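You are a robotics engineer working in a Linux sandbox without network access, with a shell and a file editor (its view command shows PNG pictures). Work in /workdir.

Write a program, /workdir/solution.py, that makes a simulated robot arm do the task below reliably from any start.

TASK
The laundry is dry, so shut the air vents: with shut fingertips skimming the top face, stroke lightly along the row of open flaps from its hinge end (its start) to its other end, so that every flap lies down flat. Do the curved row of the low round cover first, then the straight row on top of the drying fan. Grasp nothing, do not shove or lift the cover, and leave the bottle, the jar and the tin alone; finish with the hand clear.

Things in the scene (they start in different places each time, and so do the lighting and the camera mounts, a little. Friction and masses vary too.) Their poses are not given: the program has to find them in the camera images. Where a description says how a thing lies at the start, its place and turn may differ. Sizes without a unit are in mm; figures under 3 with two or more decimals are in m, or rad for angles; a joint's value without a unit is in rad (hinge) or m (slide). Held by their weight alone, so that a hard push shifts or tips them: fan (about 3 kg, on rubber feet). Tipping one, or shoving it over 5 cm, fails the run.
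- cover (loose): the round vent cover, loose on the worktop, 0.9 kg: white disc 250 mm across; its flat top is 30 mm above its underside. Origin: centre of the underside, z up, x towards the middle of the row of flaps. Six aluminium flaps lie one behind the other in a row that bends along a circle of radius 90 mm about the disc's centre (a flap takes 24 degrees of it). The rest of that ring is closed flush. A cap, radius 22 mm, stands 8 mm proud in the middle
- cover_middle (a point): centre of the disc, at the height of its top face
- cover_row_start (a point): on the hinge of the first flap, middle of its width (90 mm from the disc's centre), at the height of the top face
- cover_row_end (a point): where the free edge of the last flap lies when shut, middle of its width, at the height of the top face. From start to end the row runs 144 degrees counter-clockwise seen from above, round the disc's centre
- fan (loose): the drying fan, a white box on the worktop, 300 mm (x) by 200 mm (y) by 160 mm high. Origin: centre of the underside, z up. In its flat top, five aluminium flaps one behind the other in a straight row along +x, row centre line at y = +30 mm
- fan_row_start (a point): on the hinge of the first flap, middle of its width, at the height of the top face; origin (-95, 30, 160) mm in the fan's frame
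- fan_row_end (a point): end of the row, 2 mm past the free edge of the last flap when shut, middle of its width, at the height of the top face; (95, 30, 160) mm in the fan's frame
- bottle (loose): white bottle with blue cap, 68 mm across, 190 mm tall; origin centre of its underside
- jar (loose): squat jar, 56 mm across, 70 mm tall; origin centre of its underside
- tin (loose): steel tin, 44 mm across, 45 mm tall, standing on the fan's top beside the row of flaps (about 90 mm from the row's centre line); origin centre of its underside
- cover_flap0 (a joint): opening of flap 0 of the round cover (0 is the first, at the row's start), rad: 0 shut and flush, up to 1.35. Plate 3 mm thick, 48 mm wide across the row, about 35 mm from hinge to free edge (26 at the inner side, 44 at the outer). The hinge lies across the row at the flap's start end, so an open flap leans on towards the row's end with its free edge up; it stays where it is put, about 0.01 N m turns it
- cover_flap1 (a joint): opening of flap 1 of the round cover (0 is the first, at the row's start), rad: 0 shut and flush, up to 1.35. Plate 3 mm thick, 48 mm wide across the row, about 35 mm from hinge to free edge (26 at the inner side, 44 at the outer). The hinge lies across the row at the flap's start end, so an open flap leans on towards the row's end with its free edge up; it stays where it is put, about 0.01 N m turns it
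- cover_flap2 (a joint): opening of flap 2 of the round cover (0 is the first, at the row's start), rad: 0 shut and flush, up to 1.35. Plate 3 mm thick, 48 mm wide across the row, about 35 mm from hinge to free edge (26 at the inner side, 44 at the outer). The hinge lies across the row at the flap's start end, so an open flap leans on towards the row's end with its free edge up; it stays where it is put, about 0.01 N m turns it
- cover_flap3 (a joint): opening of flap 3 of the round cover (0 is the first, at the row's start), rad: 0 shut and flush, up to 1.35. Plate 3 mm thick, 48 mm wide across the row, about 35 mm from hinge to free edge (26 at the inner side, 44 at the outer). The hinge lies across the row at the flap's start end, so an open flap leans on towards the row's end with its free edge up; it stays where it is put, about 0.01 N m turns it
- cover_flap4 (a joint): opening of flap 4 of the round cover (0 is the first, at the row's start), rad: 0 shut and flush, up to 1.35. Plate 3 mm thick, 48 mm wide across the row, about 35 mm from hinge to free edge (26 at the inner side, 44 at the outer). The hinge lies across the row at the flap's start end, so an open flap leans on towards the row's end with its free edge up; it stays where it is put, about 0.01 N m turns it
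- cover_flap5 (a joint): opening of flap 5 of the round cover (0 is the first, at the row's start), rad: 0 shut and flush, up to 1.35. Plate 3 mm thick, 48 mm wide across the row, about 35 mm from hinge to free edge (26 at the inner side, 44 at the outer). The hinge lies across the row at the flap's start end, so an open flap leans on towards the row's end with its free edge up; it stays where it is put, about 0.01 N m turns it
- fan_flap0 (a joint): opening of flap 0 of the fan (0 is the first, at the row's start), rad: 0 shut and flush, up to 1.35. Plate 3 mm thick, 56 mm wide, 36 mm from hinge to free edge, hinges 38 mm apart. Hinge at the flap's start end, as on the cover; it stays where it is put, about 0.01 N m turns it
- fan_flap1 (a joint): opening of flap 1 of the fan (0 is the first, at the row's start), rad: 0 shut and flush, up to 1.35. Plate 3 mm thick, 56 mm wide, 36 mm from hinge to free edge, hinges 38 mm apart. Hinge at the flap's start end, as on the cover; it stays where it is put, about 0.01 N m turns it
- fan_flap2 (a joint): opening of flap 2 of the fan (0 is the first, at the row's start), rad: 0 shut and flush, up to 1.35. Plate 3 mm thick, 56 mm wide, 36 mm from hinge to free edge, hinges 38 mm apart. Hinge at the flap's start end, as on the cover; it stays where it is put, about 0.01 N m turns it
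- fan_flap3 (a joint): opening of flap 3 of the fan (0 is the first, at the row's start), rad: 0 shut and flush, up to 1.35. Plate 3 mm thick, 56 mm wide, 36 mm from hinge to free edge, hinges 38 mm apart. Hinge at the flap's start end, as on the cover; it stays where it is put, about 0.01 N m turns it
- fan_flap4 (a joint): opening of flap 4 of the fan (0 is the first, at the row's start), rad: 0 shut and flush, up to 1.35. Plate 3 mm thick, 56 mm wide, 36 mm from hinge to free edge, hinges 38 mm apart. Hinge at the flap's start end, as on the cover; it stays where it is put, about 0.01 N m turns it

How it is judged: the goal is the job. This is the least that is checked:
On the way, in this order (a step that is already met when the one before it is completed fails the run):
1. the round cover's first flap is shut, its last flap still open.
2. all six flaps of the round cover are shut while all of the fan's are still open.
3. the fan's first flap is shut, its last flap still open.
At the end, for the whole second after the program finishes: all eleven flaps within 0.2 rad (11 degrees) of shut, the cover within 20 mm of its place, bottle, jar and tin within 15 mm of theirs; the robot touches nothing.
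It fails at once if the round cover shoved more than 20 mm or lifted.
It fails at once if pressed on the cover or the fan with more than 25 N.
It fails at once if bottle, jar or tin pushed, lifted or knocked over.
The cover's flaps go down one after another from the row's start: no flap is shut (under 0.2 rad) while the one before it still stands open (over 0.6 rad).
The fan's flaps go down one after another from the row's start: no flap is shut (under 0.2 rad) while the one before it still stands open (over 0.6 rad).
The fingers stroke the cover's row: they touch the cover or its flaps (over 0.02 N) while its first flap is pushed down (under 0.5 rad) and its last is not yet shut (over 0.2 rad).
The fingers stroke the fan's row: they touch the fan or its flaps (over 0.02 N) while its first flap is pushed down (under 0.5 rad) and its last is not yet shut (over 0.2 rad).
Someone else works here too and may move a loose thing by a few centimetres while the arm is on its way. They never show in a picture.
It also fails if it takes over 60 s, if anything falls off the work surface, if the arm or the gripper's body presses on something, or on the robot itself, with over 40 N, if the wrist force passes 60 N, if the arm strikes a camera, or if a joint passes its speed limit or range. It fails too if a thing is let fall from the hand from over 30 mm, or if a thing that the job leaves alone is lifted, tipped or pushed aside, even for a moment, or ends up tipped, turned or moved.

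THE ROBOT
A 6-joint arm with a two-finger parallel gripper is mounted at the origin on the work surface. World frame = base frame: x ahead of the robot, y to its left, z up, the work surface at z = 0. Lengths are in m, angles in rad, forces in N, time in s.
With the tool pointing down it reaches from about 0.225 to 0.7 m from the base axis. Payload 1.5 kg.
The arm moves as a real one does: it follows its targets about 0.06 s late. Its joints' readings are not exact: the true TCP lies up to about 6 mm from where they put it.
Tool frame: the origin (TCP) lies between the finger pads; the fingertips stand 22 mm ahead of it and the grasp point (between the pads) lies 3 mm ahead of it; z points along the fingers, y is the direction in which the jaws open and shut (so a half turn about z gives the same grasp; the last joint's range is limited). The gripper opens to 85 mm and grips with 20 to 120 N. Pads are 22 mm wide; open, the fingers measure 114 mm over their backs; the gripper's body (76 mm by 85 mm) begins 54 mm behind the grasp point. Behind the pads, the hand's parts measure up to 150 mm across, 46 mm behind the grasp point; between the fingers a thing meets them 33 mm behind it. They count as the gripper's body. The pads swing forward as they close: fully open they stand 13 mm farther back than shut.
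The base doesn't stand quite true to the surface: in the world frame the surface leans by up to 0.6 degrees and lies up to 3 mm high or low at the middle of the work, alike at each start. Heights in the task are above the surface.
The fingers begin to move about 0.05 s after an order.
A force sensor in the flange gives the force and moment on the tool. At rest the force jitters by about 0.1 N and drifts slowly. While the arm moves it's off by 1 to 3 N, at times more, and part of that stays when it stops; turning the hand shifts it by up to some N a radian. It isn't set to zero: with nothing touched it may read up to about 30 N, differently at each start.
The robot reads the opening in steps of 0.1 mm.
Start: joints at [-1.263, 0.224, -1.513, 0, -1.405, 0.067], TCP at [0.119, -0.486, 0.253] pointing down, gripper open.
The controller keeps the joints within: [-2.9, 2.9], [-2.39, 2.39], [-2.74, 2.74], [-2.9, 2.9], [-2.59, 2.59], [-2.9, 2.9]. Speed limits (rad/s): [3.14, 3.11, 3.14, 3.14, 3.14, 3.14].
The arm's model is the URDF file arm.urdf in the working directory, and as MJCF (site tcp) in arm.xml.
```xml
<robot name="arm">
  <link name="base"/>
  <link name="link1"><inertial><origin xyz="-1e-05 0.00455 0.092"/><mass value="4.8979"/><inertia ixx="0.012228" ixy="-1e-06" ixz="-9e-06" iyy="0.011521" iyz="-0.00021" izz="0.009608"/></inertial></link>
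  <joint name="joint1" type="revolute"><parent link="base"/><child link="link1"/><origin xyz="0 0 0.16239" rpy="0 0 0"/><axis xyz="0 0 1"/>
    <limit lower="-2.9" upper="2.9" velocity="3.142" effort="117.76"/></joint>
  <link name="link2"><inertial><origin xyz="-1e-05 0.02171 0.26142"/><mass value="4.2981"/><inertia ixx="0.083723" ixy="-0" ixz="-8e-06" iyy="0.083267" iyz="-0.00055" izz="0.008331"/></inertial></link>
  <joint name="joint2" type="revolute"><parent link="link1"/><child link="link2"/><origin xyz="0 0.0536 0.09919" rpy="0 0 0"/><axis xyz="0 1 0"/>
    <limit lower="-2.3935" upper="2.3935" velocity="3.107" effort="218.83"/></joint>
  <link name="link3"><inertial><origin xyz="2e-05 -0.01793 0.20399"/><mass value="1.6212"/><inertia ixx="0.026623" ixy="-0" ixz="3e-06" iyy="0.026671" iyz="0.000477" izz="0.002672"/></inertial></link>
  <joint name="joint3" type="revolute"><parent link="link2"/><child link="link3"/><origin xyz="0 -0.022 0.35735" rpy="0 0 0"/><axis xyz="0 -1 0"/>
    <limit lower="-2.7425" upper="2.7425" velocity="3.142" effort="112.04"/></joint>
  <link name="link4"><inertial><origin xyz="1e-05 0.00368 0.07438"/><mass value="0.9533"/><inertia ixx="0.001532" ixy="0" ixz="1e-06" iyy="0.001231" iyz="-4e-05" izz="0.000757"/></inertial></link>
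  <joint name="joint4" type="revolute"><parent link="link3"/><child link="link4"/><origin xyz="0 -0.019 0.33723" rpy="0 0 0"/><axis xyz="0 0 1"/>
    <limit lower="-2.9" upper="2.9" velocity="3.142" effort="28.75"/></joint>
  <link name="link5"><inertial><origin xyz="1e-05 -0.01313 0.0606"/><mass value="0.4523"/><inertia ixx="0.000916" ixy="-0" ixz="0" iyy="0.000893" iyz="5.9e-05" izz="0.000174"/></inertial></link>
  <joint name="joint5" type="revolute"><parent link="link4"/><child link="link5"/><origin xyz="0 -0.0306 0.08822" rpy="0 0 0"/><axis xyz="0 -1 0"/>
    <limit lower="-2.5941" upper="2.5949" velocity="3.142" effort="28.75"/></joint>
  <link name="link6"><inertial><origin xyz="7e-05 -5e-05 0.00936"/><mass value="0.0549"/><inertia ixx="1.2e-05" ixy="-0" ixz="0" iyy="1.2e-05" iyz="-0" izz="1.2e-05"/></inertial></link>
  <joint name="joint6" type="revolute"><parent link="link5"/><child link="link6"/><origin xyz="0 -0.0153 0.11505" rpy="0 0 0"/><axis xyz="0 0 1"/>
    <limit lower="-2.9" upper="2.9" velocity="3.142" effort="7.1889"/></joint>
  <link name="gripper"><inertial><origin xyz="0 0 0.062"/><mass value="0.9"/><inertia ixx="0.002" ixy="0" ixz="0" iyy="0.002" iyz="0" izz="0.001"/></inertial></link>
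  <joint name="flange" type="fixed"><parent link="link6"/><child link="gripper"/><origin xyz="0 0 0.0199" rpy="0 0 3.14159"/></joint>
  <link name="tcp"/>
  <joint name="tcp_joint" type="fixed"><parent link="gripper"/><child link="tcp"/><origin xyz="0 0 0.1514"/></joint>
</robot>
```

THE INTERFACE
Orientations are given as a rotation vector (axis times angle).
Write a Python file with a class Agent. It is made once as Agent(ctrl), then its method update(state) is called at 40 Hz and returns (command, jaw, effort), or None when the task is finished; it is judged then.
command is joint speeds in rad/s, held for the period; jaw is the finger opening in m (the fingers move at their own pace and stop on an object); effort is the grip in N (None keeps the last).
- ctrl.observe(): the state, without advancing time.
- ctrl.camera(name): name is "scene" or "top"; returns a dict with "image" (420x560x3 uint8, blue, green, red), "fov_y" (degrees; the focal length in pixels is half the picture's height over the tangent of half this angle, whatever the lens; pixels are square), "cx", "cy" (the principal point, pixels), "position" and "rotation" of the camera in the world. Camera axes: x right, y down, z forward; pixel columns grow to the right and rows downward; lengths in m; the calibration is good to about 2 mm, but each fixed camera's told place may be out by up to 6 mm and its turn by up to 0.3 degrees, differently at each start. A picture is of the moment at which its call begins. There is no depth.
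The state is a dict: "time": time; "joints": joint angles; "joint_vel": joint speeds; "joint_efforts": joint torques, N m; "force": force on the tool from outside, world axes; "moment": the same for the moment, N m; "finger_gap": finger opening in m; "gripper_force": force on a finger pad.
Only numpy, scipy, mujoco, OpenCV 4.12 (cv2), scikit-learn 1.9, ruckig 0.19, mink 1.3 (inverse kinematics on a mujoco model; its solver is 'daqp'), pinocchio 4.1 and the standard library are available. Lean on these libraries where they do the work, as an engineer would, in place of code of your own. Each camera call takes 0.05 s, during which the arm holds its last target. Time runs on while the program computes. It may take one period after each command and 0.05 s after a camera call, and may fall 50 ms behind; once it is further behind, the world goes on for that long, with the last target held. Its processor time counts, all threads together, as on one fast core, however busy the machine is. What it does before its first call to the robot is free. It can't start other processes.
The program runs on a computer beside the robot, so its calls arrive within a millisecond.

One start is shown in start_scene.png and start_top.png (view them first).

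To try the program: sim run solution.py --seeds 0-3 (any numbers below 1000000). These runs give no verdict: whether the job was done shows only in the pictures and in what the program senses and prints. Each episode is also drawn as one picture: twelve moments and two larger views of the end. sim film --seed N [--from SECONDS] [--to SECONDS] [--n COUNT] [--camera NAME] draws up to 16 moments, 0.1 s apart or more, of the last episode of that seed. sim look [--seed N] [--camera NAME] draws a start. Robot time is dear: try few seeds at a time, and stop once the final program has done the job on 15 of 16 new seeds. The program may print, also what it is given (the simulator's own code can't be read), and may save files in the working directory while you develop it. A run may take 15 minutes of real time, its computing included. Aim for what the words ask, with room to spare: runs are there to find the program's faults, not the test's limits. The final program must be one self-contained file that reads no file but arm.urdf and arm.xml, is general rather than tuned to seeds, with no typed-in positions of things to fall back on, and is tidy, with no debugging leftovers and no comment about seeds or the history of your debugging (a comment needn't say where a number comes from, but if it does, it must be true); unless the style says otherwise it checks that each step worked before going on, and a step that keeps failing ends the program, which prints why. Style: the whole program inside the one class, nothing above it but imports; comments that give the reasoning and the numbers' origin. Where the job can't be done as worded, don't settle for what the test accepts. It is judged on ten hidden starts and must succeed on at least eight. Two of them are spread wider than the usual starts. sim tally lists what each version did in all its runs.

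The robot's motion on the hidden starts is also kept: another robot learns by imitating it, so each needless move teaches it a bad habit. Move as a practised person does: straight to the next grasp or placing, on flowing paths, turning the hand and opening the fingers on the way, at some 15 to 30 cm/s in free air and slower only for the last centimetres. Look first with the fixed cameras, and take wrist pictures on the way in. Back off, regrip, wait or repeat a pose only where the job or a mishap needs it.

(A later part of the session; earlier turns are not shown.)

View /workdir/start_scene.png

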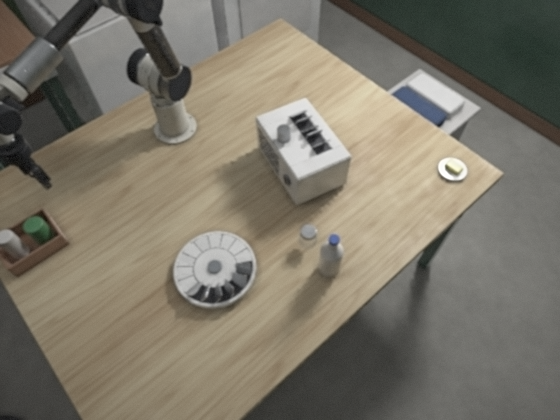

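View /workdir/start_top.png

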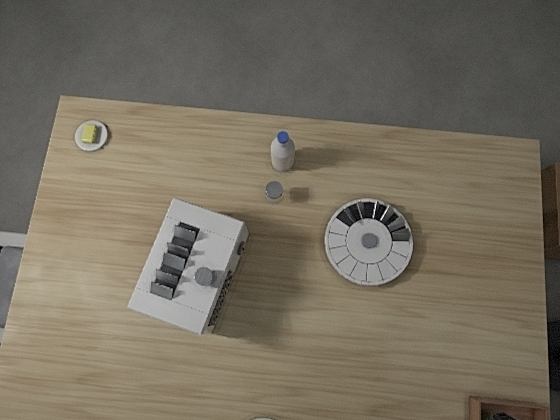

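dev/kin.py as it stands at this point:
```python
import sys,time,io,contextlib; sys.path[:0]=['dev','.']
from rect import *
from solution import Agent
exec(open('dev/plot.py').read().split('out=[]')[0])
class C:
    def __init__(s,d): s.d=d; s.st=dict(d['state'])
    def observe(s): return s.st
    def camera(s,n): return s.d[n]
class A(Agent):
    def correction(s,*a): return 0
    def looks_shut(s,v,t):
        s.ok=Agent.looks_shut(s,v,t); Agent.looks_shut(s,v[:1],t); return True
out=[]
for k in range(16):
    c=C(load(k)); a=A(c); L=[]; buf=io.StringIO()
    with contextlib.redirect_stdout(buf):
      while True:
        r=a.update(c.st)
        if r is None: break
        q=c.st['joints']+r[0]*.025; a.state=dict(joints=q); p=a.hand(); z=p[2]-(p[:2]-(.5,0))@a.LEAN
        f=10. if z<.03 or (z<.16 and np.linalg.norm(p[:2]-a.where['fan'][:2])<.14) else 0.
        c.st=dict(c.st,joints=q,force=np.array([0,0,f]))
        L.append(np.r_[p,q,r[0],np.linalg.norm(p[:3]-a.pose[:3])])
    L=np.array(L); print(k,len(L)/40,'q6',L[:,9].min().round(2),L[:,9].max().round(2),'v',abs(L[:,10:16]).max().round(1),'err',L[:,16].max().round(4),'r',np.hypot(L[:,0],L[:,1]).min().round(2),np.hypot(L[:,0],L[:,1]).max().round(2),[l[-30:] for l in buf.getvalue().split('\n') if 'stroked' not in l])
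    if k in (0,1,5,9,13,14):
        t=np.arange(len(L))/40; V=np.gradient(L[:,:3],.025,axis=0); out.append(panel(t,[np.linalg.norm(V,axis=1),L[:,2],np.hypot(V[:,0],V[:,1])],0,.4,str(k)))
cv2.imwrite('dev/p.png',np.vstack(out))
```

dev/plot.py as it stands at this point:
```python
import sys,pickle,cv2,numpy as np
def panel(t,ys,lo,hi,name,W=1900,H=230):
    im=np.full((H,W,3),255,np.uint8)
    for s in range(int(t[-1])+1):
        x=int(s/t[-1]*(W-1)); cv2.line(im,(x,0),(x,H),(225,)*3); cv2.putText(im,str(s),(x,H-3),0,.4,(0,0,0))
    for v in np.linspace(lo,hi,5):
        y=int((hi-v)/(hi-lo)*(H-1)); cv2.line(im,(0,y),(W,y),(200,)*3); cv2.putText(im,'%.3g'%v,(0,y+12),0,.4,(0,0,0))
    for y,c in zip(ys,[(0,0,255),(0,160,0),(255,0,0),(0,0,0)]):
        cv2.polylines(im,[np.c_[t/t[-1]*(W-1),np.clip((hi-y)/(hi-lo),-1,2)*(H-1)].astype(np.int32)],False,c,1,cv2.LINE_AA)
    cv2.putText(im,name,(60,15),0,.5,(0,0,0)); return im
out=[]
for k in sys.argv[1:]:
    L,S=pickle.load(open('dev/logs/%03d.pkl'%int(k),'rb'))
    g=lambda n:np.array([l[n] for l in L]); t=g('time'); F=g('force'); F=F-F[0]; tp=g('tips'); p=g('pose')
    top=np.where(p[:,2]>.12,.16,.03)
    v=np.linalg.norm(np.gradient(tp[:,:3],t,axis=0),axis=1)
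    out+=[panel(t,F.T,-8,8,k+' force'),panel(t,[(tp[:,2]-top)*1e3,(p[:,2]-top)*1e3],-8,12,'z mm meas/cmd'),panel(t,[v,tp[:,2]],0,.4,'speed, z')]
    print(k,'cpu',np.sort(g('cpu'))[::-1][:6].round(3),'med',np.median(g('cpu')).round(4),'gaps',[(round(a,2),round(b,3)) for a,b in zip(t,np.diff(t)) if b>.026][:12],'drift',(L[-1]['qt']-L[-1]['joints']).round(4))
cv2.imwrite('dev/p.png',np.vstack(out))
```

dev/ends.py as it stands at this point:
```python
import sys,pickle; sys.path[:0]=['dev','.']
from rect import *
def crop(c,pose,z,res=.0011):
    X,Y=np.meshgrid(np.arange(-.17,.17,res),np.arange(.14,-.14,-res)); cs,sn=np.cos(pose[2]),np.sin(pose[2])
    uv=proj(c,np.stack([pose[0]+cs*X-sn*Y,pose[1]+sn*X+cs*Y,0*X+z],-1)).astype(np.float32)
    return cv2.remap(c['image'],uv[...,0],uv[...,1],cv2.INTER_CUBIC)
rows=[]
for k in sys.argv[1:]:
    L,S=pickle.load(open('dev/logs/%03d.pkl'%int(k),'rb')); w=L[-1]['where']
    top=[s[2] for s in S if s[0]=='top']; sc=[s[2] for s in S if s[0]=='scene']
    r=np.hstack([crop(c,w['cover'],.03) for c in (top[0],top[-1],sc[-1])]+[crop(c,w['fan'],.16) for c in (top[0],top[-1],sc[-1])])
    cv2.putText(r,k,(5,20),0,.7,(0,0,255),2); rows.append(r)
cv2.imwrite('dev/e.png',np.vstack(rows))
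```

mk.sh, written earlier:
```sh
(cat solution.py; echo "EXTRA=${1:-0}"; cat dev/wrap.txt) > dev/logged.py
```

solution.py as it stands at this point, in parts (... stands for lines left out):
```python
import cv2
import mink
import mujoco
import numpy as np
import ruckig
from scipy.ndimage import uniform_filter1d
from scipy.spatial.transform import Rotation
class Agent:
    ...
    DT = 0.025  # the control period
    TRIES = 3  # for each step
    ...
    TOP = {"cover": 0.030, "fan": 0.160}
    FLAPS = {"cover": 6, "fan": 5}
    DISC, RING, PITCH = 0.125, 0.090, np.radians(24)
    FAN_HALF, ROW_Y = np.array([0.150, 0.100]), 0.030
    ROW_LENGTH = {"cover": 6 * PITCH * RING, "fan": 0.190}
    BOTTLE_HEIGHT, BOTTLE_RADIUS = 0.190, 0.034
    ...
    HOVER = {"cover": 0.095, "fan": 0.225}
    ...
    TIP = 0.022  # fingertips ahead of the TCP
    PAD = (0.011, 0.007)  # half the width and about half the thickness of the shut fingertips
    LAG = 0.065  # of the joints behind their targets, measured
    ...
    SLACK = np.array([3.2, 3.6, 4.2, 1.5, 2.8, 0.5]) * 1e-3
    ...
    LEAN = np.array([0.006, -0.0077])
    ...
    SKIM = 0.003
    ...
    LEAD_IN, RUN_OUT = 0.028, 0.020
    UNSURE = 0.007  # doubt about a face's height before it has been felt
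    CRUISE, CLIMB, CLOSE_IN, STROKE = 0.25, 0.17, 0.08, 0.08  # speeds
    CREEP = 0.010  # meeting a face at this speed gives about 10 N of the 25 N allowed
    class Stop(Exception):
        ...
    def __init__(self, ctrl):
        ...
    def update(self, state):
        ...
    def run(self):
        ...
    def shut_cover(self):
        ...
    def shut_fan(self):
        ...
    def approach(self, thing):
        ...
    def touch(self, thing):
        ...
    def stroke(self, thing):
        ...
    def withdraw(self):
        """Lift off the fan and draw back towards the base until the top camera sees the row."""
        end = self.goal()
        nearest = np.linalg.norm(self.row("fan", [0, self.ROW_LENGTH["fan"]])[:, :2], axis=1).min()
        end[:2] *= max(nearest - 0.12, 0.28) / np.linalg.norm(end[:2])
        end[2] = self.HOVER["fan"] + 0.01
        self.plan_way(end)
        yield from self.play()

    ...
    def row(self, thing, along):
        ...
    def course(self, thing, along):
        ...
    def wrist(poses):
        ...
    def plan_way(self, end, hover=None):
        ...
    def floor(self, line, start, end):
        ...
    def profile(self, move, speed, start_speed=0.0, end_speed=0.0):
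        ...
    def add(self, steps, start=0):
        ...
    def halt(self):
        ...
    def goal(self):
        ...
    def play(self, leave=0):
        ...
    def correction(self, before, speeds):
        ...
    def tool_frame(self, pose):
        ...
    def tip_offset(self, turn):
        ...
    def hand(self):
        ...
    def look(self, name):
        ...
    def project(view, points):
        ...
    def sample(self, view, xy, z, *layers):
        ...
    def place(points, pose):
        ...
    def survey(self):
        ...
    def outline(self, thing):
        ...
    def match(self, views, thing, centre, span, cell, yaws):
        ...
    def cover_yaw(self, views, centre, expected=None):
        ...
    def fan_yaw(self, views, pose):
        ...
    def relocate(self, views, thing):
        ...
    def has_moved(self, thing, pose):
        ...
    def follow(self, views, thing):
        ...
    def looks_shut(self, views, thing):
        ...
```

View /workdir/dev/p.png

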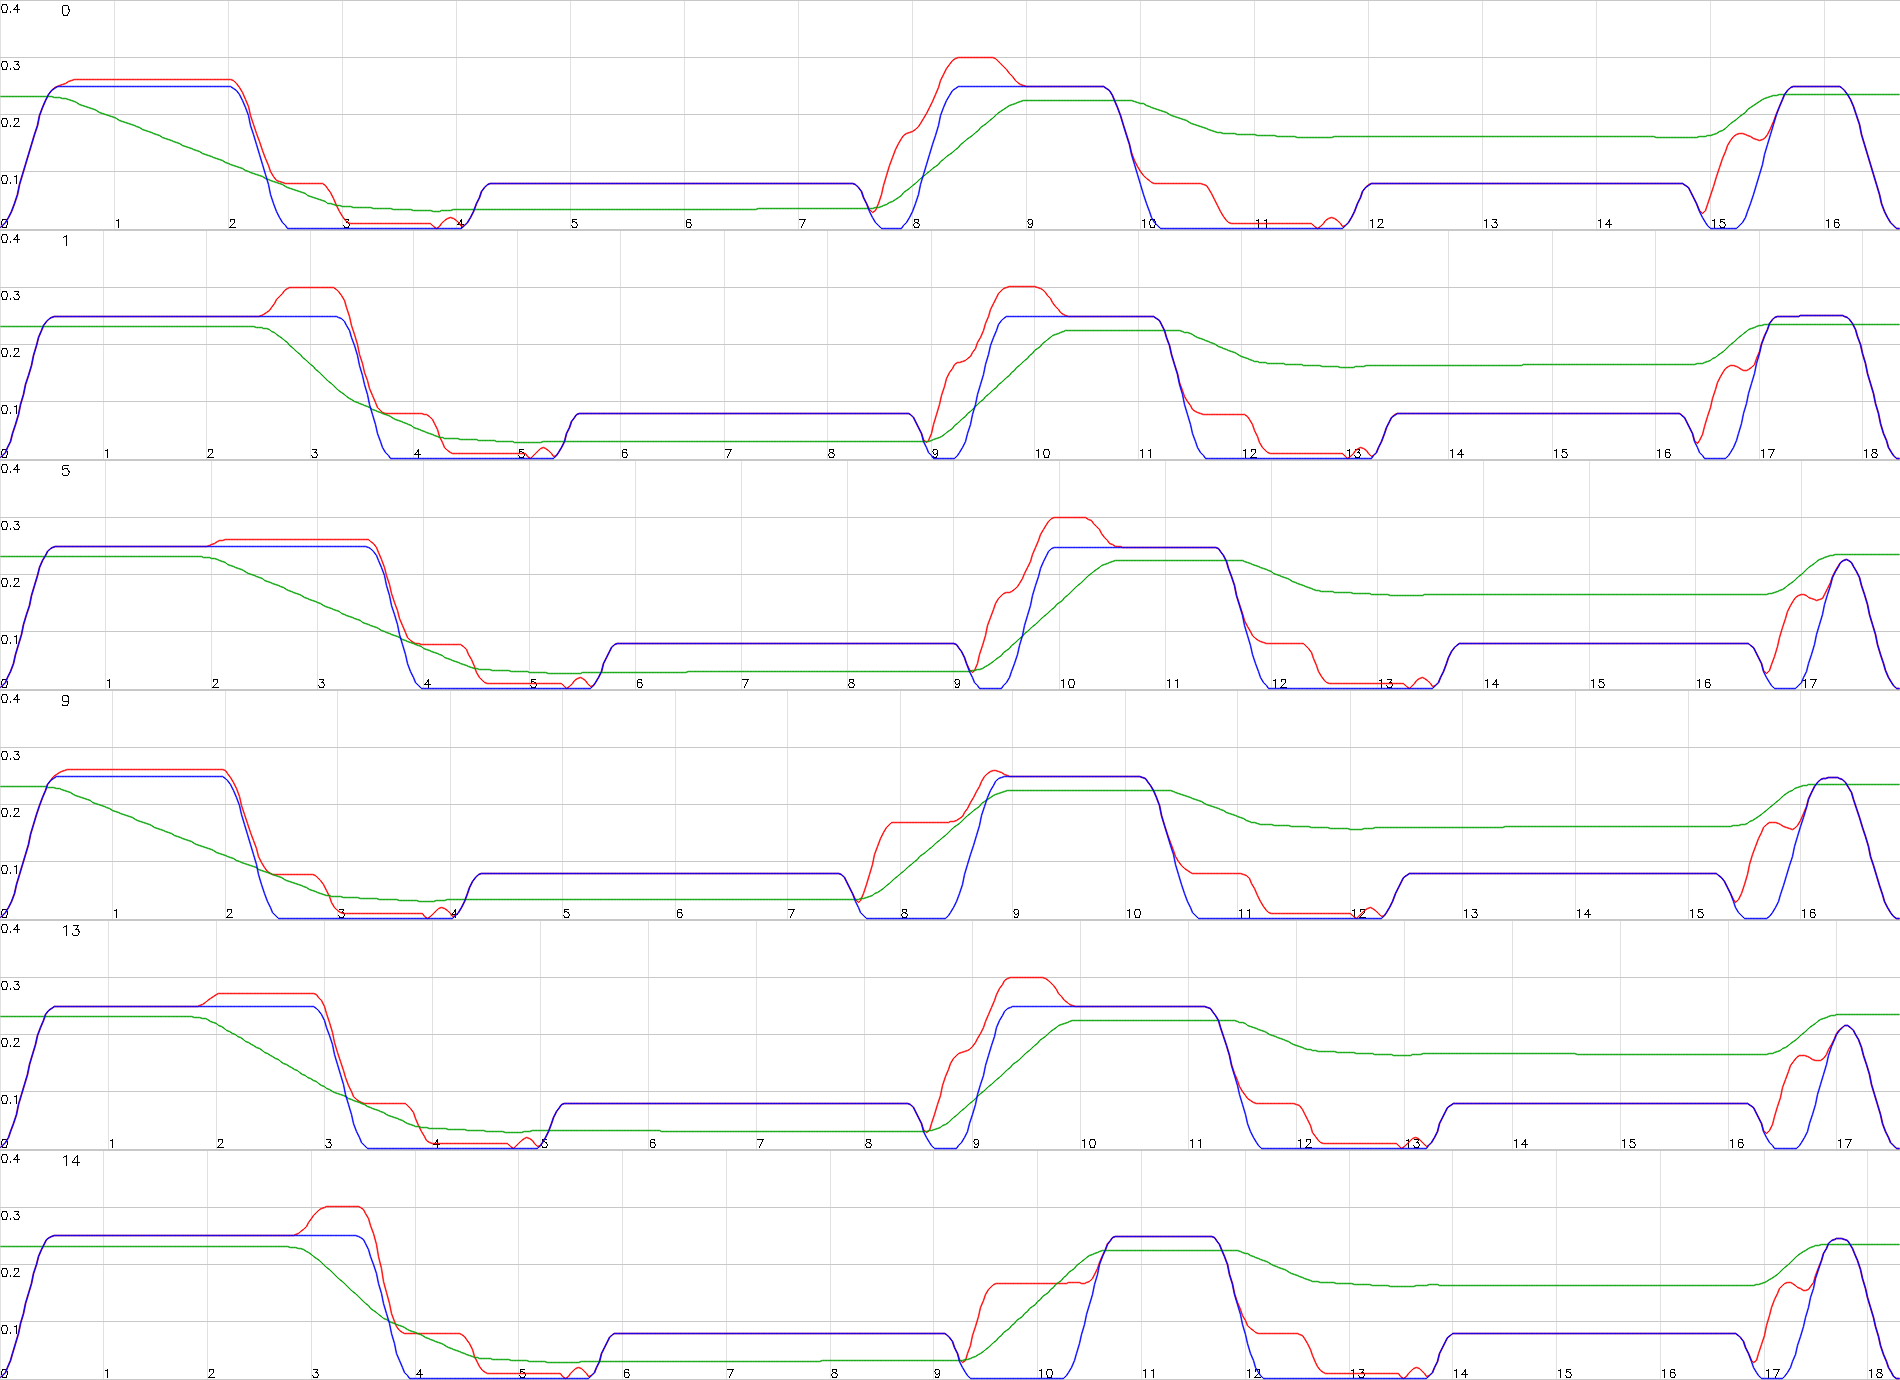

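```bash
cd /workdir; sed -i 's/max(nearest - 0.12, 0.28)/max(nearest - 0.18, 0.28)/' solution.py; python3 dev/kin.py | awk -F"'" '{print $8}' | tr '\n' ' '; sh dev/mk.sh; sim run dev/logged.py --seeds 20-25; python3 dev/plot.py 4 5 >/dev/null; python3 dev/ends.py 4 5 6 7 8 9
```

View /workdir/dev/p.png

View /workdir/dev/e.png

```text
: 5 of 5 flaps in view, 5 open : 5 of 5 flaps in view, 5 open : 5 of 5 flaps in view, 5 open : 5 of 5 flaps in view, 5 open : 5 of 5 flaps in view, 5 open : 5 of 5 flaps in view, 5 open : 0 of 5 flaps in view, 0 open : 4 of 5 flaps in view, 4 open : 5 of 5 flaps in view, 5 open : 5 of 5 flaps in view, 5 open : 5 of 5 flaps in view, 5 open : 5 of 5 flaps in view, 5 open : 5 of 5 flaps in view, 5 open : 5 of 5 flaps in view, 5 open : 5 of 5 flaps in view, 5 open : 5 of 5 flaps in view, 5 open seed 20: ran (19.45 s)
  peaks (forces smoothed over 0.04 s; joint_speed as a share of its limit): {'wrist_N': 6.32, 'joint_speed': 0.44}
  printed:
    stroked the cover's row at most 3.2 mm over its face
    cover: 6 of 6 flaps in view, 0 open
    stroked the fan's row at most 3.4 mm over its face
    fan: 5 of 5 flaps in view, 0 open
    done: both rows are shut
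    log 7
seed 21: ran (17.45 s)
  peaks (forces smoothed over 0.04 s; joint_speed as a share of its limit): {'wrist_N': 7.54, 'joint_speed': 0.3}
  printed:
    stroked the cover's row at most 3.1 mm over its face
    cover: 6 of 6 flaps in view, 0 open
    stroked the fan's row at most 3.5 mm over its face
    fan: 5 of 5 flaps in view, 0 open
    done: both rows are shut
    log 4
seed 22: ran (20.27 s)
  peaks (forces smoothed over 0.04 s; joint_speed as a share of its limit): {'wrist_N': 7.27, 'joint_speed': 0.32}
  printed:
    stroked the cover's row at most 3.3 mm over its face
    cover: 6 of 6 flaps in view, 0 open
    stroked the fan's row at most 3.5 mm over its face
    fan: 5 of 5 flaps in view, 0 open
    done: both rows are shut
    log 6
seed 23: ran (19.05 s)
  peaks (forces smoothed over 0.04 s; joint_speed as a share of its limit): {'wrist_N': 5.44, 'joint_speed': 0.38}
  printed:
    stroked the cover's row at most 3.1 mm over its face
    cover: 6 of 6 flaps in view, 0 open
    stroked the fan's row at most 3.2 mm over its face
    fan: 5 of 5 flaps in view, 0 open
    done: both rows are shut
    log 5
seed 24: ran (19.6 s)
  peaks (forces smoothed over 0.04 s; joint_speed as a share of its limit): {'wrist_N': 7.23, 'joint_speed': 0.42}
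  printed:
    stroked the cover's row at most 3.2 mm over its face
    cover: 6 of 6 flaps in view, 0 open
    stroked the fan's row at most 3.1 mm over its face
    fan: 5 of 5 flaps in view, 0 open
    done: both rows are shut
    log 8
seed 25: ran (18.12 s)
  peaks (forces smoothed over 0.04 s; joint_speed as a share of its limit): {'wrist_N': 5.07, 'joint_speed': 0.4}
  printed:
    stroked the cover's row at most 3.2 mm over its face
    cover: 6 of 6 flaps in view, 0 open
    stroked the fan's row at most 3.0 mm over its face
    fan: 5 of 5 flaps in view, 0 open
    done: both rows are shut
    log 9
seed 20 drawn, picture: /workdir/pics/film_26_20.png
seed 21 drawn, picture: /workdir/pics/film_26_21.png
seed 22 drawn, picture: /workdir/pics/film_26_22.png
seed 23 drawn, picture: /workdir/pics/film_26_23.png
seed 24 drawn, picture: /workdir/pics/film_26_24.png
seed 25 drawn, picture: /workdir/pics/film_26_25.png
6 run
```

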